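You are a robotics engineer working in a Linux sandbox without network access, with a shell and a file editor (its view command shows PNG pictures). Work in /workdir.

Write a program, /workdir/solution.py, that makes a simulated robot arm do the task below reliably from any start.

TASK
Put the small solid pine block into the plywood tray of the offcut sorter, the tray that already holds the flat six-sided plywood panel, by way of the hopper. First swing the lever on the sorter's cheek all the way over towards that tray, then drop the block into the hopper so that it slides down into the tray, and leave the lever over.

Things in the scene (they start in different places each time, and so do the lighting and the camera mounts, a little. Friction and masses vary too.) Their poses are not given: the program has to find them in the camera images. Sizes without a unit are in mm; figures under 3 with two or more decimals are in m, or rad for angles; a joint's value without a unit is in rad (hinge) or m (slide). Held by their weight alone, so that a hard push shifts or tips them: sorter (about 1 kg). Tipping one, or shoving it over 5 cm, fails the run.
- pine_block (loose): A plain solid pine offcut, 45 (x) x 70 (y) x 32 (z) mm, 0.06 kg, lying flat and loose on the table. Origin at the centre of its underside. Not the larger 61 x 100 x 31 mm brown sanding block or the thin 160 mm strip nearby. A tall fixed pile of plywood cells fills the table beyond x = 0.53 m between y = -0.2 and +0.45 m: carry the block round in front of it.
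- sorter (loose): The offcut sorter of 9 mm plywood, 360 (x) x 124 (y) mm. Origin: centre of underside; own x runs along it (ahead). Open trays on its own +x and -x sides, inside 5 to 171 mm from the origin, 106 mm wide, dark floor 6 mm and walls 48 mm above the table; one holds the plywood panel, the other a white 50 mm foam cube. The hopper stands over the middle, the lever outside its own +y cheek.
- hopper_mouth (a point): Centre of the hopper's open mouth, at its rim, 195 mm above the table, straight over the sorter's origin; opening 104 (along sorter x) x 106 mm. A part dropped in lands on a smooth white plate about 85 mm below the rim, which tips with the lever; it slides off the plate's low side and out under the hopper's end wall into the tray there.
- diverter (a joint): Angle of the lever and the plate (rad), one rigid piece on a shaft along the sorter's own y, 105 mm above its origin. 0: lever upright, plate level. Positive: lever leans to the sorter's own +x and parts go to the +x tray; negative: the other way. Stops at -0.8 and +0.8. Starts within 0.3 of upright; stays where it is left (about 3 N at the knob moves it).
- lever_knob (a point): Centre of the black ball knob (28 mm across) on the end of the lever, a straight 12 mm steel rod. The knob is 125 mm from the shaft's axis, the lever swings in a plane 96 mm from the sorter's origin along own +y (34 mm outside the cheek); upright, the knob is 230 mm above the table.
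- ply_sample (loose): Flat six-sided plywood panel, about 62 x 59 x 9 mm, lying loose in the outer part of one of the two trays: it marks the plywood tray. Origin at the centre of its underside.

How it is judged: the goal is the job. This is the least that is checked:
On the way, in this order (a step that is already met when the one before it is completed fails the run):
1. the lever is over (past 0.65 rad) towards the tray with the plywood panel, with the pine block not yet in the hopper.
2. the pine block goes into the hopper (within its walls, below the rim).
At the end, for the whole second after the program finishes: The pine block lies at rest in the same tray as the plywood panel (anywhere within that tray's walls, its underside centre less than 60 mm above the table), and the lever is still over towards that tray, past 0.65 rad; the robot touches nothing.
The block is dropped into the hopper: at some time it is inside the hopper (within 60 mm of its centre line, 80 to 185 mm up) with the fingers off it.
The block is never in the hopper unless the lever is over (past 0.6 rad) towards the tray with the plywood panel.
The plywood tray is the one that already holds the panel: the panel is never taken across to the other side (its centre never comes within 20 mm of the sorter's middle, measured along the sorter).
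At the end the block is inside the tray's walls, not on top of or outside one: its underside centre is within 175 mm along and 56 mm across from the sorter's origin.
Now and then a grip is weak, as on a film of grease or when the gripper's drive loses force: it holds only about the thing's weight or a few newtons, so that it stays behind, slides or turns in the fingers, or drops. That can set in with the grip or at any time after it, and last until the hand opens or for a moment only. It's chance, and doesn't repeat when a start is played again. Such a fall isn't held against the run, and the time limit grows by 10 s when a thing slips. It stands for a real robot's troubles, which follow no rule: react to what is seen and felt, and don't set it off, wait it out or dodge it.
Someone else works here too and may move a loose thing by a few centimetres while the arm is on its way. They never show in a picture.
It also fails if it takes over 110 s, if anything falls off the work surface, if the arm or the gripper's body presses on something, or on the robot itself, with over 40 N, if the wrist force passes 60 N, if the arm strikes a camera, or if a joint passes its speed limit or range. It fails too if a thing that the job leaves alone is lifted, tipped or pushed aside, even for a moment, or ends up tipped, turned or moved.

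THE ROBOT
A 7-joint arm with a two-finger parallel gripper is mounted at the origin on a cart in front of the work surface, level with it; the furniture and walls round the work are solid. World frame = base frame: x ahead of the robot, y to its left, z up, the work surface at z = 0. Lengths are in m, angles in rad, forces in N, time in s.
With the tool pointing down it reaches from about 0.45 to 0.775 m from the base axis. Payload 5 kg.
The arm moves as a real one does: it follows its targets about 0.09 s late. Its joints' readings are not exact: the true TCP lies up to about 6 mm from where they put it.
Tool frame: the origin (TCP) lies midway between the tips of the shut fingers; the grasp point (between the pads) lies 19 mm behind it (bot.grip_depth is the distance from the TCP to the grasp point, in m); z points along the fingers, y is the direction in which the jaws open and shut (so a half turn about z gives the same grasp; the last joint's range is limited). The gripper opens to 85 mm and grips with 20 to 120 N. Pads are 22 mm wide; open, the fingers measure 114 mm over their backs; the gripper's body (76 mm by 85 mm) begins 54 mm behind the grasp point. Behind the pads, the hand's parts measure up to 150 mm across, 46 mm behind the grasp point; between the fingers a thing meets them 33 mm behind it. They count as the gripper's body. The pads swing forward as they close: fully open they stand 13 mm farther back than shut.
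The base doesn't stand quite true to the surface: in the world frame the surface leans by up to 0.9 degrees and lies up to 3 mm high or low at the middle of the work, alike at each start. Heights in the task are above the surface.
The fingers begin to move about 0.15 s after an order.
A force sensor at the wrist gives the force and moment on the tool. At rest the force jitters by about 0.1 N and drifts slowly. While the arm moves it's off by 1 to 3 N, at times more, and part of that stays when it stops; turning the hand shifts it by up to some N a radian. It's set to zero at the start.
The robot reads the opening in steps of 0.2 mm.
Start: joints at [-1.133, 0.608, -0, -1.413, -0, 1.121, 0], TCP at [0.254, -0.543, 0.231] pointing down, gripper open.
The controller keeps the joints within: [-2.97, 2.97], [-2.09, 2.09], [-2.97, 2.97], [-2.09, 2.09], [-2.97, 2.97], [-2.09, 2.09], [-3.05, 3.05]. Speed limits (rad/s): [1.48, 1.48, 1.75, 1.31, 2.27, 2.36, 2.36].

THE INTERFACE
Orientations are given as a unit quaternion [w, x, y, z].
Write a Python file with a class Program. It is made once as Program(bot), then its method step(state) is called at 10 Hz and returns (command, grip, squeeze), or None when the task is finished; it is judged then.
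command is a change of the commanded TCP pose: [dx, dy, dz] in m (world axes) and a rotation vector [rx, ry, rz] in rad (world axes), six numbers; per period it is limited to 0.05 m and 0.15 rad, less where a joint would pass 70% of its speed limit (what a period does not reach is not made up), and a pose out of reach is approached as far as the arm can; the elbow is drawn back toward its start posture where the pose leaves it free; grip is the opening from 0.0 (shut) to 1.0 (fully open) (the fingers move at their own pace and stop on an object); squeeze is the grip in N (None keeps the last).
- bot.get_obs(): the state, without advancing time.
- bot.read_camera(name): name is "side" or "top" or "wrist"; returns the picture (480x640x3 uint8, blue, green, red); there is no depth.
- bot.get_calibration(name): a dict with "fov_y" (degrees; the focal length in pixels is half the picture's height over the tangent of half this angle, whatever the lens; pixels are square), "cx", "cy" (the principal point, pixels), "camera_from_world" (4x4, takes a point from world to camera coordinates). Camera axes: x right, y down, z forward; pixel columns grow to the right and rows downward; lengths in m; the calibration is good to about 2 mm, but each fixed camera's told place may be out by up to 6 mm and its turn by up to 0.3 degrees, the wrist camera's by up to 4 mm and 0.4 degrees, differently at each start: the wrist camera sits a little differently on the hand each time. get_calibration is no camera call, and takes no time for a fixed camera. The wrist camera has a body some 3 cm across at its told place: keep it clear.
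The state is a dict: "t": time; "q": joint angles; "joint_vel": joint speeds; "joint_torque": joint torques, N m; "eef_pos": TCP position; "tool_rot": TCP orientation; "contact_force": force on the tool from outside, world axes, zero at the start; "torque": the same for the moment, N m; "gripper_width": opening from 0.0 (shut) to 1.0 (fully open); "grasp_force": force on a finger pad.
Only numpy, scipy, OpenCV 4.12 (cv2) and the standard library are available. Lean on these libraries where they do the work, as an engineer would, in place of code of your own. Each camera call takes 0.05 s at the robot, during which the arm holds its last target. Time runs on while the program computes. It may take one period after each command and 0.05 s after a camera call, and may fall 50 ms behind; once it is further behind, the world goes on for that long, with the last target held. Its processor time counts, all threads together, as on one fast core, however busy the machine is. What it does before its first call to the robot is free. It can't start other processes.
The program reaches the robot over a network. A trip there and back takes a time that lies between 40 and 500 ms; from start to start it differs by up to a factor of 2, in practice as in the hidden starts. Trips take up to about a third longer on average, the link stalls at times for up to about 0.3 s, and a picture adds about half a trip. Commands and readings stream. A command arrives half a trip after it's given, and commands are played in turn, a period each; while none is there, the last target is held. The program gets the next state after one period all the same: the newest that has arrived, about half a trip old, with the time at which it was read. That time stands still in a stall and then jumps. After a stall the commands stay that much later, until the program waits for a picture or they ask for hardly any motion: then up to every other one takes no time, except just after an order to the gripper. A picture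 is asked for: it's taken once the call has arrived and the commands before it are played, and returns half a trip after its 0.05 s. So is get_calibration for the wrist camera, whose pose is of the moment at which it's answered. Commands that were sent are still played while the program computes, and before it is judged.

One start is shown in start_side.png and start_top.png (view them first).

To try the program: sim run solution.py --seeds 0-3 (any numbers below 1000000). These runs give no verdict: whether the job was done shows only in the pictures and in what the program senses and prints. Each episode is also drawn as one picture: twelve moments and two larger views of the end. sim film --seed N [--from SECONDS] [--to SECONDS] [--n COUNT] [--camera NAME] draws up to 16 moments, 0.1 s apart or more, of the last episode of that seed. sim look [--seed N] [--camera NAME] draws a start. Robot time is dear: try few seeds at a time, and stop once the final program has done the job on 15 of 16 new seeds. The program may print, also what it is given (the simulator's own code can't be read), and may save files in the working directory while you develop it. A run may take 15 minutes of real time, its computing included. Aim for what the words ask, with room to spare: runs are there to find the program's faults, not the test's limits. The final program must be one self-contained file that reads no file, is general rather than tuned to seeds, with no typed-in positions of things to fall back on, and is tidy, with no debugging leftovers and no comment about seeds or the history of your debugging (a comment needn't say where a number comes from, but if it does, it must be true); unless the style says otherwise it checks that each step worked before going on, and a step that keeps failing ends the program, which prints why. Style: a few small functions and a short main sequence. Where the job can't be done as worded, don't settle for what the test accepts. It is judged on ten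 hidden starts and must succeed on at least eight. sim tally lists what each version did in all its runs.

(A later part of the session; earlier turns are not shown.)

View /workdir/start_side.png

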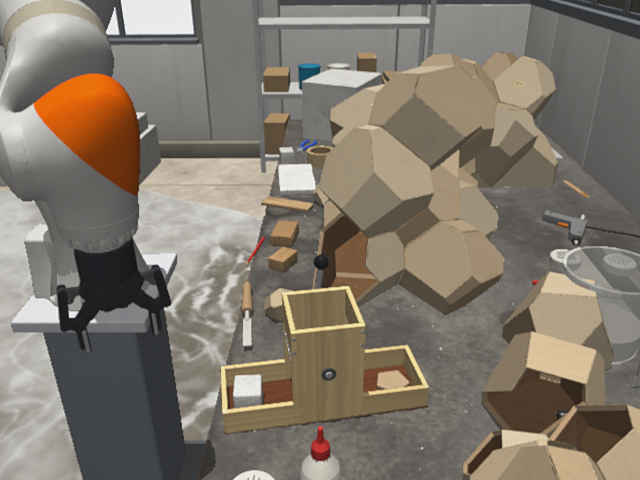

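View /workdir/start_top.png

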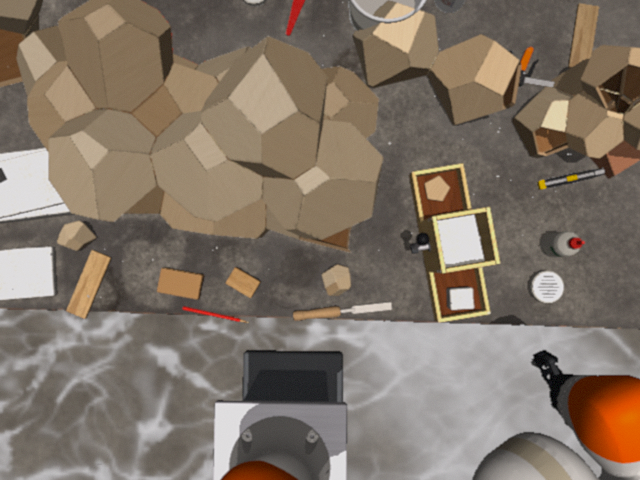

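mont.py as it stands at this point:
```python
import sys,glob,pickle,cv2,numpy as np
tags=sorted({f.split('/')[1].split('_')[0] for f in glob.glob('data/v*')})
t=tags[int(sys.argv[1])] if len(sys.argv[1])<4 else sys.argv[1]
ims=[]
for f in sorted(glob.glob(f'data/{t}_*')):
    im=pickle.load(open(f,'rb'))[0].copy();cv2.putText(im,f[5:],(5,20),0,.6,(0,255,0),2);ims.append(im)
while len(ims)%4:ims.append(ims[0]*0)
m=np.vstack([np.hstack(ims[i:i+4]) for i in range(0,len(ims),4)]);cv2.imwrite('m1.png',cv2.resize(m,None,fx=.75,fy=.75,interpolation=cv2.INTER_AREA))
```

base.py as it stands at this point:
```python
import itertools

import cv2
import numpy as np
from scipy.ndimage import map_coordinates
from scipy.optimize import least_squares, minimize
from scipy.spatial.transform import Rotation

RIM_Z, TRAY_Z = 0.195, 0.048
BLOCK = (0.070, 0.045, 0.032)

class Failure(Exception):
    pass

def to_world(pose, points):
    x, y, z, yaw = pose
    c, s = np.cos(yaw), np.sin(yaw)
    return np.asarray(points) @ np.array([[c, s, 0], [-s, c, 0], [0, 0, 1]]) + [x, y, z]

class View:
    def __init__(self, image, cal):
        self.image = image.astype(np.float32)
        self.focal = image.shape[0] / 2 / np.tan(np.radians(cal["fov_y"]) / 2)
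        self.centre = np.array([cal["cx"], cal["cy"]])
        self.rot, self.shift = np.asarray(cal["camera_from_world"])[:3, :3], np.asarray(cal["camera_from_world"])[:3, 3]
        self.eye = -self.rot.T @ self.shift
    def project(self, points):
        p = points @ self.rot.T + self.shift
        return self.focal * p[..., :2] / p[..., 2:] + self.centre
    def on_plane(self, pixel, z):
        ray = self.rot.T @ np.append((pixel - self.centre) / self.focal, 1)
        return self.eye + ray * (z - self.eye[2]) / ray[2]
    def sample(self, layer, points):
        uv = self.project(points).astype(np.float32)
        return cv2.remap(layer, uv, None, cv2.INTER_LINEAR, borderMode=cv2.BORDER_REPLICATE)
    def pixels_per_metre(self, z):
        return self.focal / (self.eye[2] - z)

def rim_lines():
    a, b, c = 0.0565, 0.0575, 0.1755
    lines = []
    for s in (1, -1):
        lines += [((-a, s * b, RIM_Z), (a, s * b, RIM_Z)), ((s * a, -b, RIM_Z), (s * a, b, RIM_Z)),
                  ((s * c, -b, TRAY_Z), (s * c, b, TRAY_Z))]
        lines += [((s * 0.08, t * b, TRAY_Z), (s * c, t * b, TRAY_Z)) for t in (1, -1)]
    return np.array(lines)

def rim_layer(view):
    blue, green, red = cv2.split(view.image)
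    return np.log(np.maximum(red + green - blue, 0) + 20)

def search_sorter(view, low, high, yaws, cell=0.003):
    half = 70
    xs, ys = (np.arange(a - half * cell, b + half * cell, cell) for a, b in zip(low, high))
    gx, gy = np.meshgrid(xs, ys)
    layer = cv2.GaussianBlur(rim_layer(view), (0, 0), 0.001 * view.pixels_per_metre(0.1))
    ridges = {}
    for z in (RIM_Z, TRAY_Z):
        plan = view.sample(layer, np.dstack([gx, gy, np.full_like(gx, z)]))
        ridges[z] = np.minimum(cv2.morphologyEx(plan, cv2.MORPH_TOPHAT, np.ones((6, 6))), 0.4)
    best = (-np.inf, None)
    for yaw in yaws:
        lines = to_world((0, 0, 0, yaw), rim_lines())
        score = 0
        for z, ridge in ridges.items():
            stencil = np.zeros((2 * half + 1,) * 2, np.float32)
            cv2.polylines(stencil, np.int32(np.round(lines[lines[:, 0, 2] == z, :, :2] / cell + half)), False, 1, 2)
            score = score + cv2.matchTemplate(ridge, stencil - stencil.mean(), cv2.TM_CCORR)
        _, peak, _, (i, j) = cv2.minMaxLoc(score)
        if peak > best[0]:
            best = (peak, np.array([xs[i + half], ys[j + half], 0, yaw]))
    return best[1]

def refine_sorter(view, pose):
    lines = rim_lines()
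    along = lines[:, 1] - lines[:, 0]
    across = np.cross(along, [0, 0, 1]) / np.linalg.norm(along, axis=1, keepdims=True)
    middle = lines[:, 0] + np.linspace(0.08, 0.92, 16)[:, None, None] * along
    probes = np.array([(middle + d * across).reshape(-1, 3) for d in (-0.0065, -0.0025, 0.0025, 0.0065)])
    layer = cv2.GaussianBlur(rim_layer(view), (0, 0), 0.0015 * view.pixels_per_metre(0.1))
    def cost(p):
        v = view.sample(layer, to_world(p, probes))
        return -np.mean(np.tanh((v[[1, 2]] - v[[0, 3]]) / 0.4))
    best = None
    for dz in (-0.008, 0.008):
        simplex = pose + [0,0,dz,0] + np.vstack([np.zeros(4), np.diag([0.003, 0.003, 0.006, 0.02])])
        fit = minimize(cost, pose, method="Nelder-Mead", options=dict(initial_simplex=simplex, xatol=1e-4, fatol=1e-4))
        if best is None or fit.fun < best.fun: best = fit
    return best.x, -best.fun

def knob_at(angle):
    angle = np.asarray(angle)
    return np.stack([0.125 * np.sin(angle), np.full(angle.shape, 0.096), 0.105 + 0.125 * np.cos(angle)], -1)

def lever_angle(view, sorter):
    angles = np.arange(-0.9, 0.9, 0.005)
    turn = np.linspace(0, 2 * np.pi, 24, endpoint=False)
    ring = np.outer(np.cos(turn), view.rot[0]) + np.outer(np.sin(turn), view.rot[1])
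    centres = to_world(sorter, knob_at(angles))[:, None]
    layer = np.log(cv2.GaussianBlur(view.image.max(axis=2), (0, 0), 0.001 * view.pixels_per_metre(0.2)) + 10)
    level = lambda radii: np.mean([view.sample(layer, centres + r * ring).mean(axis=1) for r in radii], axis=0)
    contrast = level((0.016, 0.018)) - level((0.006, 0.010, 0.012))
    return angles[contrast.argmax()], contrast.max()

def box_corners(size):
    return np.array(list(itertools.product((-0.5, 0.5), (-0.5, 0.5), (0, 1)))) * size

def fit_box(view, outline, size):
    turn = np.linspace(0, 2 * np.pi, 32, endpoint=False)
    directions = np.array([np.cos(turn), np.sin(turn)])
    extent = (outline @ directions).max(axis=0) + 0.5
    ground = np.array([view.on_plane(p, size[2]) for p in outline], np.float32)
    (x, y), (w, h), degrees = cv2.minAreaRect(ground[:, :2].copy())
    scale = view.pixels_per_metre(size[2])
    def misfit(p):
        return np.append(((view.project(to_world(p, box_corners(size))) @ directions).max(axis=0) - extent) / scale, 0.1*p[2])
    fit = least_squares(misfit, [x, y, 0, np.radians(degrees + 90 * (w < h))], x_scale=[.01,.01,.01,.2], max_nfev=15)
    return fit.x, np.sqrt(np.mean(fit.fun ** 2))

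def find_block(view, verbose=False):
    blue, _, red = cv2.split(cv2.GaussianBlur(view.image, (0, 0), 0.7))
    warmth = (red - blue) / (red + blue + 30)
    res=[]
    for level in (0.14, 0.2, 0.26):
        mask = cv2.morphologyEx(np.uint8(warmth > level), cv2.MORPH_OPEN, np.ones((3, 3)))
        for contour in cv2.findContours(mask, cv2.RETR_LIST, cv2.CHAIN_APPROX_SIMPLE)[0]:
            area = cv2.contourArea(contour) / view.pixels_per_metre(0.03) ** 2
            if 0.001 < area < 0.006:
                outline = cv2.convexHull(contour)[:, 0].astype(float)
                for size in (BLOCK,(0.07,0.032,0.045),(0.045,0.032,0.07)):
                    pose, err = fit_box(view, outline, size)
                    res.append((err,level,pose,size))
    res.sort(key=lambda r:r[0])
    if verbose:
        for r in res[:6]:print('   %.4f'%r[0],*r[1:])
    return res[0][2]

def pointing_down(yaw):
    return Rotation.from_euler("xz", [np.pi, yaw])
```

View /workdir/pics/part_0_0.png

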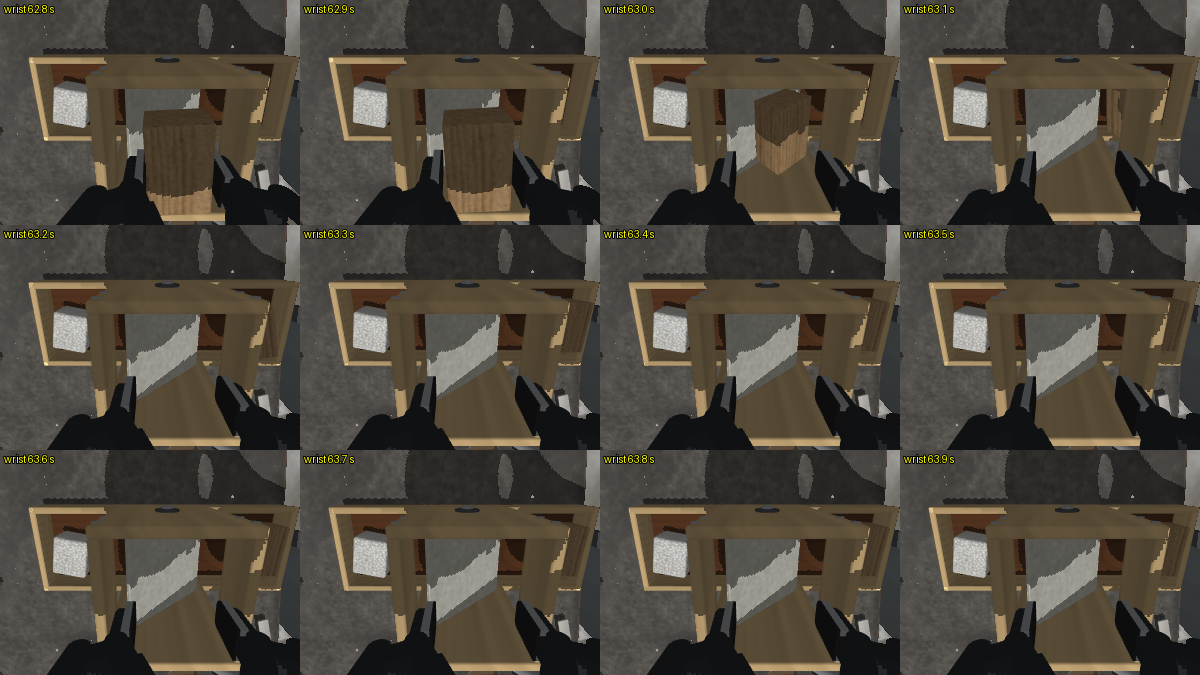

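```bash
cd /workdir; cat > solution.py <<'E'
"""Swing the sorter's lever towards the plywood tray, then drop the pine block down the hopper.

A pose is (x, y, z, yaw) in the world frame; lengths are in m. The top camera finds things
roughly and the wrist camera measures them again just before the hand acts on them.
"""
import itertools

import cv2
import numpy as np
from scipy.optimize import least_squares, minimize
from scipy.spatial.transform import Rotation

# Sorter, in its own frame.
RIM_Z, TRAY_Z = 0.195, 0.048
SHAFT_Z, LEVER_Y, LEVER_LENGTH, KNOB_RADIUS = 0.105, 0.096, 0.125, 0.014
LEVER_OVER = 0.74                  # least measured angle that counts as all the way over
SURVEY_POINT = (0, 0.05, 0.33)     # from here the wrist camera sees trays, hopper and knob
RELEASE_Z = 0.167                  # underside of the block when it is let go

# Block: length, width and height for each face that it can rest on.
BLOCK_SIZES = ((0.070, 0.045, 0.032), (0.070, 0.032, 0.045), (0.045, 0.032, 0.070))
GRIP_DEPTH = 0.022                 # of the TCP below the block's top

# Robot and surroundings.
OPENING, CAGE, SQUEEZE = 0.085, 0.060, 40.0
WRIST_BEHIND_TCP, WRIST_MIN_REACH, LAST_JOINT_LIMIT = 0.30, 0.418, 2.95
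SEARCH_AREA = ((0.33, -0.75), (0.78, 0.75))
LANE_X, PILE_END_Y = 0.44, -0.20   # the lane runs along the front of the pile
PERIOD, TRIES = 0.1, 4


class Failure(Exception):
    """The job cannot go on."""


class Setback(Exception):
    """A step went wrong in a way that another try may put right."""


# ---------------------------------------------------------------- geometry

def to_world(pose, points):
    c, s = np.cos(pose[3]), np.sin(pose[3])
    return np.asarray(points) @ np.array([[c, s, 0], [-s, c, 0], [0, 0, 1]]) + pose[:3]


def raised(pose, height):
    return pose + (0, 0, height, 0)


def hand_at(sorter, point):
    """Hand pose at a point of the sorter's frame, with the jaws along the sorter."""
    return np.append(to_world(sorter, point), sorter[3] - np.pi / 2)


def hand_on(block, size):
    """Hand pose that grips the block across its width, if possible with the camera to the right."""
    yaw = block[3] % np.pi - np.pi
    least = np.arctan2(block[1], block[0]) - LAST_JOINT_LIMIT
    yaw = max(yaw, least) if yaw > least - 0.1 else yaw + np.pi
    return np.array([block[0], block[1], block[2] + size[2] - GRIP_DEPTH, yaw])


def hand_rotation(pose):
    """Fingers down, leaning only where the wrist would otherwise come too near the base."""
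    reach = np.hypot(pose[0], pose[1])
    lean = max(WRIST_MIN_REACH - reach, 0) / WRIST_BEHIND_TCP
    axis = np.array([-pose[1], pose[0], 0]) / reach
    return Rotation.from_rotvec(lean * axis) * Rotation.from_euler("xz", [np.pi, pose[3]])


def knob_at(angle):
    return np.array([LEVER_LENGTH * np.sin(angle), LEVER_Y, SHAFT_Z + LEVER_LENGTH * np.cos(angle)])


def rim_lines():
    """Centre lines of the top edges of the hopper's and the trays' walls."""
    hopper, across, end = 0.0565, 0.0575, 0.1755
    lines = []
    for s in (1, -1):
        lines += [((-hopper, s * across, RIM_Z), (hopper, s * across, RIM_Z)),
                  ((s * hopper, -across, RIM_Z), (s * hopper, across, RIM_Z)),
                  ((s * end, -across, TRAY_Z), (s * end, across, TRAY_Z)),
                  ((0.08, s * across, TRAY_Z), (end, s * across, TRAY_Z)),
                  ((-0.08, s * across, TRAY_Z), (-end, s * across, TRAY_Z))]
    return np.array(lines)


def grid(xs, ys, z):
    x, y = np.meshgrid(xs, ys)
    return np.dstack([x, y, np.full_like(x, z)])


# ---------------------------------------------------------------- vision

class View:
    """A picture together with the camera that took it."""

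    def __init__(self, image, calibration):
        self.image = image.astype(np.float32)
        self.focal = image.shape[0] / 2 / np.tan(np.radians(calibration["fov_y"]) / 2)
        self.centre = np.array([calibration["cx"], calibration["cy"]])
        matrix = np.asarray(calibration["camera_from_world"])
        self.rot, self.shift = matrix[:3, :3], matrix[:3, 3]
        self.eye = -self.rot.T @ self.shift

    def project(self, points):
        p = points @ self.rot.T + self.shift
        return self.focal * p[..., :2] / p[..., 2:] + self.centre

    def on_plane(self, pixels, z):
        rays = np.column_stack([(pixels - self.centre) / self.focal, np.ones(len(pixels))]) @ self.rot
        return self.eye + rays * (z - self.eye[2]) / rays[:, 2:]

    def sample(self, layer, points):
        """Values of a picture-sized layer at a 2-D array of world points."""
        pixels = self.project(points).astype(np.float32)
        return cv2.remap(layer, pixels, None, cv2.INTER_LINEAR, borderMode=cv2.BORDER_REPLICATE)

    def scale(self, z):
        """Pixels per metre at height z."""
        return self.focal / (self.eye[2] - z)

    def yellowness(self):
        blue, green, red = cv2.split(self.image)
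        layer = np.log(np.maximum(red + green - blue, 0) + 20)
        return cv2.GaussianBlur(layer, (0, 0), 0.0012 * self.scale(0.1))

    def warmth(self):
        blue, _, red = cv2.split(cv2.GaussianBlur(self.image, (0, 0), 0.7))
        return (red - blue) / (red + blue + 30)


def search_sorter(view, area, yaws):
    """Rough sorter pose: match stencils of its rims to plan views of the picture's bright ridges."""
    cell, half = 0.003, 70
    xs, ys = (np.arange(low - half * cell, high + half * cell, cell) for low, high in zip(*area))
    layer, ridges = view.yellowness(), {}
    for z in (RIM_Z, TRAY_Z):
        plan = view.sample(layer, grid(xs, ys, z))
        ridges[z] = np.minimum(cv2.morphologyEx(plan, cv2.MORPH_TOPHAT, np.ones((6, 6))), 0.4)
    matches = []
    for yaw in yaws:
        lines, score = to_world((0, 0, 0, yaw), rim_lines()), 0
        for z, ridge in ridges.items():
            stencil = np.zeros((2 * half + 1, 2 * half + 1), np.float32)
            ends = np.round(lines[lines[:, 0, 2] == z, :, :2] / cell + half).astype(np.int32)
            cv2.polylines(stencil, ends, False, 1, 2)
            score = score + cv2.matchTemplate(ridge, stencil - stencil.mean(), cv2.TM_CCORR)
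        _, peak, _, (i, j) = cv2.minMaxLoc(score)
        matches.append((peak, xs[i + half], ys[j + half], 0, yaw))
    return np.array(max(matches)[1:])


def refine_sorter(view, pose):
    """Pose with the most contrast across both edges of every rim, and that contrast (at most 1)."""
    lines, layer = rim_lines(), view.yellowness()
    along = lines[:, 1] - lines[:, 0]
    across = np.cross(along, (0, 0, 1)) / np.linalg.norm(along, axis=1, keepdims=True)
    middle = lines[:, 0] + np.linspace(0.08, 0.92, 16)[:, None, None] * along
    probes = np.array([(middle + d * across).reshape(-1, 3) for d in (-0.0025, 0.0025, -0.0065, 0.0065)])

    def cost(p):
        values = view.sample(layer, to_world(p, probes))
        return -np.mean(np.tanh((values[:2] - values[2:]) / 0.4))

    steps = np.vstack([np.zeros(4), np.diag([0.003, 0.003, 0.006, 0.02])])
    fits = [minimize(cost, pose, method="Nelder-Mead", options={"initial_simplex": raised(pose, dz) + steps})
            for dz in (-0.008, 0.008)]
    best = min(fits, key=lambda fit: fit.fun)
    return best.x, -best.fun


def find_sorter(view, near=None):
    if near is None:
        rough = search_sorter(view, SEARCH_AREA, np.arange(-1.55, 1.55, 0.05))
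    else:
        rough = search_sorter(view, (near[:2] - 0.07, near[:2] + 0.07), near[3] + np.arange(-0.4, 0.41, 0.04))
    pose, contrast = refine_sorter(view, rough)
    if contrast < 0.25:
        raise Setback("the sorter is not in sight")
    return pose


def lever_angle(view, sorter):
    """Angle at which the picture best shows a dark disc of the knob's size."""
    angles = np.arange(-0.9, 0.9, 0.005)
    turn = np.linspace(0, 2 * np.pi, 24, endpoint=False)
    ring = np.outer(np.cos(turn), view.rot[0]) + np.outer(np.sin(turn), view.rot[1])
    centres = to_world(sorter, [[knob_at(a)] for a in angles])
    layer = np.log(cv2.GaussianBlur(view.image.max(axis=2), (0, 0), 0.001 * view.scale(RIM_Z)) + 10)
    levels = [view.sample(layer, centres + (KNOB_RADIUS + d) * ring).mean(axis=1)
              for d in (0.002, 0.004, -0.002, -0.004, -0.008)]
    contrast = np.mean(levels[:2], axis=0) - np.mean(levels[2:], axis=0)
    if contrast.max() < 0.3:
        raise Setback("the lever's knob is not in sight")
    return angles[contrast.argmax()]


def tray_contents(view, sorter, side):
    """Areas of pale wood and of white seen over the dark red floor of one tray."""
    cell = 0.002
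    floor = grid(side * np.arange(0.05, 0.165, cell), np.arange(-0.045, 0.045, cell), 0.02)
    blue, green, red = cv2.split(view.sample(view.image, to_world(sorter, floor)) + 1)
    pale, white = green > 0.68 * red, blue > 0.78 * red
    return np.sum(pale & ~white) * cell ** 2, np.sum(white) * cell ** 2


def plywood_side(view, sorter):
    """+1 or -1: the end of the sorter whose tray shows the panel and not the foam cube."""
    wood, white = np.subtract(tray_contents(view, sorter, 1), tray_contents(view, sorter, -1))
    if wood * white >= 0:
        raise Failure("the panel cannot be told from the foam cube")
    return int(np.sign(wood))


def fit_box(view, outline, size, start):
    """Pose of an upright box whose silhouette best fits the outline, and the misfit."""
    turn = np.linspace(0, 2 * np.pi, 32, endpoint=False)
    directions = np.array([np.cos(turn), np.sin(turn)])
    extents = (outline @ directions).max(axis=0) + 0.5
    corners = np.array(list(itertools.product((-0.5, 0.5), (-0.5, 0.5), (0, 1)))) * size

    def misfit(p):
        model = (view.project(to_world(p, corners)) @ directions).max(axis=0)
        return np.append((model - extents) / view.scale(size[2]), 0.2 * p[2])

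    fit = least_squares(misfit, start, x_scale=(0.01, 0.01, 0.01, 0.2), max_nfev=10)
    return fit.x, np.sqrt(np.mean(fit.fun ** 2))


def wooden_outlines(view):
    """Convex warm-coloured blobs of about the block's area, at a range of thresholds."""
    warmth = view.warmth()
    for level in np.arange(0.06, 0.3, 0.03):
        mask = cv2.morphologyEx(np.uint8(warmth > level), cv2.MORPH_OPEN, np.ones((3, 3)))
        for contour in cv2.findContours(mask, cv2.RETR_LIST, cv2.CHAIN_APPROX_SIMPLE)[0]:
            area, hull = cv2.contourArea(contour), cv2.convexHull(contour)
            if 0.001 < area / view.scale(0.03) ** 2 < 0.006 and area > 0.88 * cv2.contourArea(hull):
                yield hull[:, 0].astype(float)


def find_block(view, sorter):
    """Pose and size (as it rests) of the block on the table, or None."""
    best, least = None, 0.0015
    for outline in wooden_outlines(view):
        (x, y), (w, h), degrees = cv2.minAreaRect(view.on_plane(outline, 0.03)[:, :2].astype(np.float32))
        in_area = np.all(np.clip((x, y), *SEARCH_AREA) == (x, y))
        from_sorter = to_world((0, 0, 0, -sorter[3]), (x - sorter[0], y - sorter[1], 0))
        if not in_area or np.all(np.abs(from_sorter[:2]) < (0.18, 0.062)):
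            continue
        for size, handicap in zip(BLOCK_SIZES, (1, 1.5, 1.5)):
            pose, misfit = fit_box(view, outline, size, (x, y, 0, np.radians(degrees + 90 * (w < h))))
            if misfit * handicap < least:
                best, least = (pose, size), misfit * handicap
    return best


def held_mask(view, hand):
    """Wood-coloured pixels of the blob between the fingers."""
    _, labels = cv2.connectedComponents(np.uint8(view.warmth() > 0.1))
    column, row = view.project(to_world(hand, (0.01, 0, GRIP_DEPTH))).astype(int)
    return (labels == labels[row, column]) & (labels > 0)


# ---------------------------------------------------------------- motion

class Arm:
    """Motions are generators that yield one command per period."""

    def __init__(self, bot, state):
        self.bot, self.state, self.opening = bot, state, OPENING
        self.held_width = None
        self.take_measured_pose()

    def take_measured_pose(self):
        self.rotation = Rotation.from_quat(self.state["tool_rot"], scalar_first=True)
        ahead = self.rotation.apply((1, 0, 0))
        yaw = (np.arctan2(ahead[1], ahead[0]) + 4.5) % (2 * np.pi) - 4.5
        self.pose = np.append(self.state["eef_pos"], yaw)

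    def look(self, camera="wrist"):
        return View(self.bot.read_camera(camera), self.bot.get_calibration(camera))

    def width(self):
        return self.state["gripper_width"] * OPENING

    def lag(self):
        return np.linalg.norm(self.state["eef_pos"] - self.pose[:3])

    def force(self):
        return np.array(self.state["contact_force"])

    def command(self, pose):
        if self.held_width and self.width() < self.held_width - 0.015:
            raise Setback("the block fell out of the fingers")
        rotation = hand_rotation(pose)
        change = np.append(pose[:3] - self.pose[:3], (rotation * self.rotation.inv()).as_rotvec())
        self.pose, self.rotation = pose, rotation
        return change

    def wait(self, seconds, until=lambda: False):
        """Hold still; tell whether the condition came true in time."""
        for _ in range(round(seconds / PERIOD)):
            yield self.command(self.pose)
            if until():
                return True
        return False

    def glide(self, goal, speed=0.17):
        """Straight move with a smooth start and stop, without waiting for the arm to arrive."""
        start = self.pose
        seconds = max(np.linalg.norm((goal - start)[:3]) / speed, abs(goal[3] - start[3]) / 0.7)
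        for phase in np.linspace(0, np.pi, int(seconds / PERIOD) + 4)[1:]:
            yield self.command(start + (goal - start) * (1 - np.cos(phase)) / 2)

    def move(self, goal, speed=0.17):
        """Go to the goal and come to rest there, making up for any motion the controller dropped."""
        def arrived():
            return self.lag() < 0.001 and np.abs(self.state["joint_vel"]).max() < 0.02

        for _ in range(TRIES):
            yield from self.glide(goal, speed)
            if (yield from self.wait(2.0, arrived)):
                return
            self.take_measured_pose()
            if np.linalg.norm(self.force()) > 15:
                raise Setback("the hand met an obstacle")
        raise Setback("the arm did not reach its goal")

    def open(self, opening):
        self.held_width, self.opening = None, min(opening, OPENING)
        yield from self.wait(2.0, lambda: abs(self.width() - self.opening) < 0.002)

    def grip(self, width):
        """Shut the fingers; tell whether they now press firmly on a thing of that width."""
        self.opening = 0.0
        yield from self.wait(2.0, lambda: self.state["grasp_force"] > SQUEEZE / 2 or self.width() < 0.02)
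        yield from self.wait(0.3)
        return self.grips_firmly(width)

    def grips_firmly(self, width):
        return abs(self.width() - width) < 0.005 and self.state["grasp_force"] > SQUEEZE / 2

    def travel(self, goal):
        """Go to the goal by way of the lane: low along the pile, and high beside the sorter."""
        corners = [np.array([LANE_X, PILE_END_Y + 0.08, 0.13, -np.pi / 2]),
                   np.array([LANE_X, PILE_END_Y - 0.01, 0.28, -np.pi / 2])]
        from_pile, to_pile = (p[1] > corners[0][1] for p in (self.pose, goal))
        if from_pile != to_pile:
            for corner in corners if from_pile else corners[::-1]:
                yield from self.glide(corner)
        if not (from_pile or to_pile):
            height = max(self.pose[2], goal[2], corners[1][2])
            for pose in (self.pose, goal):
                if pose[2] < corners[1][2]:
                    yield from self.glide(raised(pose, height - pose[2]))
        yield from self.move(goal)


# ---------------------------------------------------------------- the job

class Job:
    def __init__(self, arm):
        self.arm, self.sorter, self.side = arm, None, None

    def look_at_sorter(self, point):
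        """Look from a point of the sorter's frame, following the sorter if it has been moved."""
        for _ in range(TRIES):
            yield from self.arm.move(hand_at(self.sorter, point))
            view, expected = self.arm.look(), self.sorter
            self.sorter = find_sorter(view, expected)
            if np.all(np.abs(self.sorter - expected) < (0.012, 0.012, 0.02, 0.06)):
                return view
        raise Setback("the sorter does not stay put")

    def survey(self):
        yield from self.arm.travel(hand_at(self.sorter, SURVEY_POINT))
        return (yield from self.look_at_sorter(SURVEY_POINT))

    def push_lever(self, angle):
        """Straddle the knob and push it along its arc with one pad until the stop is felt."""
        def pushing(a):
            slack = CAGE / 2 - KNOB_RADIUS
            return hand_at(self.sorter, knob_at(self.side * a) + (self.side * slack, 0, -0.013))

        arm = self.arm
        arm.opening = CAGE
        view = yield from self.look_at_sorter(knob_at(angle) + (0, -0.02, 0.05))
        angle = lever_angle(view, self.sorter)
        yield from arm.glide(hand_at(self.sorter, knob_at(angle) + (0, 0, 0.025)))
        yield from arm.move(hand_at(self.sorter, knob_at(angle) + (0, 0, -0.013)), 0.06)
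        free = arm.force()
        start = min(self.side * angle, 0.7)
        yield from arm.glide(pushing(start), 0.04)
        for a in np.linspace(start, 0.72, int((0.72 - start) / 0.04) + 2):
            yield arm.command(pushing(a))
        # The arm is stiff and the link slow, so the target is kept only just ahead of the hand.
        for a in np.arange(0.72, 0.9, 0.004):
            yield arm.command(pushing(a))
            if arm.lag() > 0.001:
                yield from arm.wait(1.5, lambda: arm.lag() < 0.001 or np.linalg.norm(arm.force() - free) > 7)
            if np.linalg.norm(arm.force() - free) > 7:
                break
        yield from arm.glide(hand_at(self.sorter, knob_at(self.side * a) + (self.side * 0.004, 0, -0.008)), 0.04)
        yield from arm.glide(raised(arm.pose, 0.06))

    def swing_lever(self, view):
        for tries_left in range(TRIES, -1, -1):
            angle = lever_angle(view, self.sorter)
            if self.side * angle > LEVER_OVER:
                return
            if tries_left:
                yield from self.push_lever(angle)
                self.arm.opening = OPENING
                view = yield from self.survey()
        raise Failure("the lever does not go over")

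    def line_up(self, block, size):
        """Follow the block with the wrist camera until the hand is just above it."""
        yield from self.arm.travel(raised(hand_on(block, size), 0.14))
        for looks in range(TRIES + 1):
            expected = block
            found = find_block(self.arm.look(), self.sorter)
            if found is None:
                raise Setback("the wrist camera does not see the block")
            block, size = found
            if looks and np.linalg.norm(block[:2] - expected[:2]) < 0.005:
                return block, size
            yield from self.arm.move(raised(hand_on(block, size), 0.06))
        raise Setback("the block does not stay put")

    def pick(self, block, size):
        """Lift the block; return the hand's pose at the grip, the block's size and its look in the hand."""
        arm = self.arm
        for _ in range(TRIES):
            block, size = yield from self.line_up(block, size)
            spot = hand_on(block, size)
            yield from arm.move(spot, 0.07)
            if (yield from arm.grip(size[1])):
                gripped = held_mask(arm.look(), arm.pose)
                yield from arm.move(raised(spot, 0.03), 0.07)
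                if arm.grips_firmly(size[1]) and self.sits_as(gripped, arm.look()):
                    arm.held_width = size[1]
                    return spot, size, gripped
            print("The grip did not hold; taking the block again.")
            yield from arm.open(OPENING)
            yield from arm.glide(raised(spot, 0.08))
        raise Failure("the block cannot be gripped")

    def sits_as(self, gripped, view):
        """Whether the block still covers the pixels that it covered when it was gripped."""
        return np.sum(gripped & held_mask(view, self.arm.pose)) > 0.9 * np.sum(gripped)

    def drop(self, spot, size, gripped):
        """Carry the block to the hopper and let it go, or put it back if it has shifted in the fingers."""
        arm = self.arm
        yield from arm.glide(raised(spot, 0.09))
        view = yield from self.survey()
        if not self.sits_as(gripped, view):
            yield from arm.travel(raised(spot, 0.09))
            yield from arm.move(raised(spot, 0.03), 0.07)
            raise Setback("the block shifted in the fingers and was put back")
        below_tcp = size[2] - GRIP_DEPTH
        yield from self.look_at_sorter((0, 0, RIM_Z + below_tcp + 0.04))
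        yield from arm.move(hand_at(self.sorter, (0, 0, RELEASE_Z + below_tcp)), 0.07)
        yield from arm.open(size[1] + 0.012)
        yield from arm.wait(0.3)

    def deliver_block(self):
        """Put the block through the hopper until more wood shows in the plywood tray."""
        arm = self.arm
        view = yield from self.survey()
        wood_before = tray_contents(view, self.sorter, self.side)[0]
        for _ in range(TRIES):
            found = find_block(arm.look("top"), self.sorter) or find_block(view, self.sorter)
            if found is None:
                raise Failure("the block is neither in the plywood tray nor to be seen on the table")
            try:
                held = yield from self.pick(*found)
                yield from self.drop(*held)
            except Setback as why:
                print(f"Setback: {why}.")
                yield from arm.open(arm.width() + 0.012)
            yield from arm.glide(raised(arm.pose, 0.07))
            arm.opening = OPENING
            view = yield from self.survey()
            if tray_contents(view, self.sorter, self.side)[0] > wood_before + 0.0005:
                return view
        raise Failure("the block does not get into the tray")

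    def run(self):
        top = self.arm.look("top")
        self.sorter = find_sorter(top)
        self.side = plywood_side(top, self.sorter)
        view = yield from self.survey()
        yield from self.swing_lever(view)
        view = yield from self.deliver_block()
        yield from self.swing_lever(view)
        print("Done: the block is in the plywood tray and the lever is over.")


class Program:
    def __init__(self, bot):
        self.bot, self.arm, self.commands = bot, None, None

    def step(self, state):
        if self.arm is None:
            self.arm = Arm(self.bot, state)
            self.commands = Job(self.arm).run()
        self.arm.state = state
        try:
            return next(self.commands), self.arm.opening / OPENING, SQUEEZE
        except (Failure, Setback) as why:
            print(f"Stopped: {why}.")
        except StopIteration:
            pass
        return None
E
cat > t2.py <<'E'
from solution import *
import pickle,glob,time,sys
np.set_printoptions(precision=4,suppress=True)
s=None
for f in sorted(glob.glob('data/v1799218773*')):
    im,c,st=pickle.load(open(f,'rb'));v=View(im,c);n=int(f.split('_')[1]);t=time.time()
    if n in(0,1,2,5,10,11,13):
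        s=find_sorter(v,s);print(n,s,refine_sorter(v,s)[1],tray_contents(v,s,1),tray_contents(v,s,-1))
    if n in(0,6,7,14,5):print(n,find_block(v,s),time.time()-t)
    if n in(9,10,11):
        a=Arm(None,st);m=held_mask(v,a.pose)
        if n==9:r=m
        print(n,m.sum(),(m&r).sum()/r.sum())
E
python3 t2.py
```

```text
0 [ 0.5488 -0.4305  0.0058 -0.1938] 0.755090594291687 (np.float64(0.002764), np.float64(0.004712)) (np.float64(0.003672), np.float64(0.00026))
0 (array([0.4547, 0.2564, 0.006 , 1.6053]), (0.07, 0.045, 0.032)) 0.5429403781890869
1 [ 0.5443 -0.4277  0.01   -0.2011] 0.6912247538566589 (np.float64(0.0020399999999999997), np.float64(0.004504)) (np.float64(0.005768), np.float64(0.00234))
2 [ 0.5439 -0.4279  0.0089 -0.2008] 0.4007461667060852 (np.float64(0.0036439999999999997), np.float64(0.005699999999999999)) (np.float64(0.00554), np.float64(0.001808))
5 [ 0.5435 -0.4275  0.0093 -0.1927] 0.6926251649856567 (np.float64(0.002264), np.float64(0.00344)) (np.float64(0.005568), np.float64(0.0005239999999999999))
5 None 0.17791390419006348
6 (array([ 0.4477,  0.2589, -0.0005,  1.6216]), (0.07, 0.045, 0.032)) 0.09285664558410645
7 (array([0.4477, 0.2588, 0.0012, 1.6232]), (0.07, 0.045, 0.032)) 0.026706695556640625
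9 32754 1.0
10 [ 0.5435 -0.4275  0.0099 -0.1924] 0.6822772026062012 (np.float64(0.002268), np.float64(0.0034159999999999998)) (np.float64(0.005632), np.float64(0.00047599999999999997))
10 35390 0.9972217133785186
11 [ 0.5431 -0.4289  0.011  -0.1901] 0.5765699148178101 (np.float64(0.003316), np.float64(0.004012)) (np.float64(0.006508), np.float64(0.0006839999999999999))
11 91875 0.9965500396898089
13 [ 0.5438 -0.4274  0.009  -0.1928] 0.6979026794433594 (np.float64(0.00226), np.float64(0.00344)) (np.float64(0.006411999999999999), np.float64(0.00054))
14 None 0.11398148536682129
```

```bash
cd /workdir; python3 - <<'E'
s=open('solution.py').read()
a=s.index('def tray_contents');b=s.index('def fit_box')
s=s[:a]+'''def tray_colours(view, sorter, side, start):
    """Blue, green and red on a 2 mm grid over one tray, from a distance along the sorter outwards."""
    floor = grid(side * np.arange(start, 0.17, 0.002), np.arange(-0.05, 0.05, 0.002), 0.02)
    return view.sample(view.image, to_world(sorter, floor)).reshape(-1, 3).T + 1


def wood_area(view, sorter, side):
    """Area of one tray in which pale wood shows instead of the dark red floor."""
    blue, green, red = tray_colours(view, sorter, side, 0.06)
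    return np.sum((green > 0.68 * red) & (blue < 0.82 * red)) * 0.002 ** 2


def plywood_side(view, sorter):
    """+1 or -1: the end of the sorter whose tray holds the tan panel and not the white cube."""
    whiteness = []
    for side in (1, -1):
        blue, _, red = tray_colours(view, sorter, side, 0.085)
        whiteness.append(np.median((blue / red)[blue >= np.percentile(blue, 85)]))
    if abs(whiteness[0] - whiteness[1]) < 0.1:
        raise Failure("the panel cannot be told from the foam cube")
    return 1 if whiteness[0] < whiteness[1] else -1


'''+s[b:]
s=s.replace('tray_contents(view, self.sorter, self.side)[0]','wood_area(view, self.sorter, self.side)').replace('wood_before + 0.0005','wood_before + 0.0003')
open('solution.py','w').write(s)
E
cat > dbg.py <<'E'

import pickle as _p, time as _t
np.set_printoptions(precision=4,suppress=True,linewidth=200)
_S={'tag':f'{_t.time()*100:.0f}','n':0,'arm':None}
_look=Arm.look
def _l(self,camera='wrist'):
    im,cal=self.bot.read_camera(camera),self.bot.get_calibration(camera)
    if _S['n']==0:print('tag',_S['tag'])
    _p.dump((im,cal,self.state),open(f"/workdir/data/v{_S['tag']}_{_S['n']:02d}_{camera}.pkl",'wb'));_S['n']+=1;_S['arm']=self
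    return View(im,cal)
Arm.look=_l
def _w(name):
    f=globals()[name]
    def g(*a,**k):
        r=f(*a,**k);print(f"[{_S['n']-1}] {_S['arm'].state['t']:.1f} {name}",*(r if isinstance(r,tuple) else (r,)));return r
    globals()[name]=g
for _n in('refine_sorter','lever_angle','wood_area','plywood_side','find_block'):_w(_n)
_sa=Job.sits_as
def _s(self,g,v):
    print(f"[{_S['n']-1}] sits %.3f w %.4f F %.1f"%(np.sum(g&held_mask(v,self.arm.pose))/max(g.sum(),1),self.arm.width(),self.arm.state['grasp_force']),g.sum());return _sa(self,g,v)
Job.sits_as=_s
_tm=Arm.take_measured_pose
def _m(self):
    if hasattr(self,'pose'):print('RESYNC',self.state['t'],self.state['eef_pos']-self.pose[:3],self.state['q'])
    _tm(self)
Arm.take_measured_pose=_m
_st=Program.step
def _ps(self,state):
    f=np.linalg.norm(state['contact_force'])
    if f>_S.get('f',0)+3 and f>7: print('   force %.1f at %.1f'%(f,state['t']),state['contact_force'].round(1),state['eef_pos'])
    _S['f']=f
    return _st(self,state)
Program.step=_ps
E
cat solution.py dbg.py > dev.py; sim run dev.py --seeds 1-3
```

```text
seed 1: ran (93.89 s, 1.51 s of it while the program computed)
  peaks (forces smoothed over 0.04 s; joint_speed as a share of its limit): {'wrist_N': 15.97, 'joint_speed': 0.52}
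  printed:
    tag 179921917785
    [0] 0.0 refine_sorter [ 0.5377 -0.3793  0.0012  0.1822] 0.8360856771469116
    [0] 0.0 plywood_side -1
    [1] 4.5 refine_sorter [ 0.5407 -0.3841  0.0089  0.1728] 0.8487299084663391
    [1] 4.5 lever_angle 0.18500000000000083
    [2] 6.2 refine_sorter [ 0.541  -0.3843  0.0091  0.1729] 0.7057080864906311
    [2] 6.2 lever_angle 0.18500000000000083
    [3] 25.1 refine_sorter [ 0.4733 -0.3944  0.0096  0.7102] 0.6347511410713196
    [4] 28.2 refine_sorter [ 0.4711 -0.3941  0.0091  0.7111] 0.8095846176147461
    [4] 28.2 lever_angle 0.18500000000000083
    [5] 29.9 refine_sorter [ 0.4713 -0.3943  0.0096  0.7134] 0.6655224561691284
    [5] 29.9 lever_angle 0.19000000000000095
    [6] 45.0 refine_sorter [ 0.418  -0.4332  0.0106  1.1275] 0.7047874927520752
    [7] 47.0 refine_sorter [ 0.4162 -0.4335  0.0098  1.1271] 0.8029095530509949
    [7] 47.0 lever_angle 0.1400000000000009
    [8] 48.8 refine_sorter [ 0.4163 -0.4337  0.01    1.1277] 0.6586800217628479
    [8] 48.8 lever_angle 0.1400000000000009
    [9] 62.6 refine_sorter [ 0.416  -0.4336  0.01    1.1276] 0.797766387462616
    [9] 62.6 lever_angle -0.7899999999999999
    [10] 64.1 refine_sorter [ 0.4161 -0.4336  0.01    1.129 ] 0.7980110049247742
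    [10] 64.1 wood_area 0.009623999999999999
    [11] 64.1 find_block [0.4245 0.0637 0.003  1.4363] (0.07, 0.045, 0.032)
    [12] 70.2 find_block [0.4301 0.0585 0.0007 1.4314] (0.07, 0.045, 0.032)
    [13] 72.0 find_block [0.4303 0.0584 0.0025 1.4225] (0.07, 0.045, 0.032)
       force 14.6 at 75.0 [-2.1 -0.1 14.5] [0.4303 0.0584 0.0127]
    [15] sits 0.998 w 0.0441 F 40.8 32062
    [16] 83.5 refine_sorter [ 0.4159 -0.4335  0.0102  1.1279] 0.682403564453125
    [16] sits 0.991 w 0.0441 F 40.8 32062
    [17] 85.5 refine_sorter [ 0.4167 -0.4343  0.0109  1.1262] 0.6589334607124329
    [18] 91.2 refine_sorter [ 0.416  -0.4338  0.0104  1.127 ] 0.784637451171875
    [18] 91.2 wood_area 0.009352
    [19] 91.2 find_block None
    [19] 91.2 find_block None
    Stopped: the block is neither in the plywood tray nor to be seen on the table.
seed 2: ran (53.34 s, 0.78 s of it while the program computed)
  peaks (forces smoothed over 0.04 s; joint_speed as a share of its limit): {'wrist_N': 17.73, 'joint_speed': 0.55}
  printed:
    tag 179921917793
    [0] 0.0 refine_sorter [ 0.536  -0.4275  0.0062 -0.1628] 0.810345470905304
    [0] 0.0 plywood_side -1
    [1] 4.5 refine_sorter [ 0.5272 -0.4253  0.0091 -0.1768] 0.8273845911026001
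    [1] 4.5 lever_angle 0.11500000000000099
    [2] 6.3 refine_sorter [ 0.5276 -0.4253  0.009  -0.1749] 0.7227352261543274
    [2] 6.3 lever_angle 0.11500000000000099
    [3] 26.8 refine_sorter [ 0.4641 -0.4131  0.0124  0.2883] 0.25160107016563416
    [4] 29.6 refine_sorter [ 0.4623 -0.4135  0.0089  0.3825] 0.8038966059684753
    [5] 31.3 refine_sorter [ 0.4619 -0.4137  0.0088  0.3827] 0.8082882761955261
    [5] 31.3 lever_angle 0.12000000000000088
    [6] 33.0 refine_sorter [ 0.4621 -0.4136  0.0083  0.3843] 0.6197130084037781
    [6] 33.0 lever_angle 0.12000000000000088
       force 8.1 at 47.4 [1.5 1.9 7.8] [ 0.322  -0.3668  0.1799]
       force 14.8 at 47.6 [ 1.6  4.4 14.1] [ 0.3218 -0.3669  0.1797]
       force 18.4 at 47.7 [ 1.5  4.7 17.8] [ 0.3218 -0.367   0.1796]
    [7] 51.1 refine_sorter [ 0.4246 -0.3978 -0.0017  0.8026] 0.13704867660999298
    Stopped: the sorter is not in sight.
seed 3: ran (26.19 s, 0.52 s of it while the program computed)
  peaks (forces smoothed over 0.04 s; joint_speed as a share of its limit): {'wrist_N': 3.39, 'joint_speed': 0.52}
  printed:
    tag 179921917788
    [0] 0.0 refine_sorter [ 0.5257 -0.4388  0.0073  0.0368] 0.7649485468864441
    [0] 0.0 plywood_side -1
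    [1] 4.4 refine_sorter [ 0.5217 -0.4327  0.011   0.0232] 0.6630980372428894
    [1] 4.4 lever_angle 0.06000000000000083
    [2] 6.0 refine_sorter [ 0.5215 -0.4329  0.0106  0.024 ] 0.6341521143913269
    [2] 6.0 lever_angle 0.06000000000000083
    [3] 24.1 refine_sorter [ 0.4594 -0.4338  0.0121  0.4108] 0.14910784363746643
    Stopped: the sorter is not in sight.
seed 1 drawn, picture: /workdir/pics/film_6_1.png
seed 2 drawn, picture: /workdir/pics/film_6_2.png
seed 3 drawn, picture: /workdir/pics/film_6_3.png
3 run
```

View /workdir/pics/film_6_3.png

```bash
cd /workdir; python3 mont.py v179921917785
```

View /workdir/m1.png

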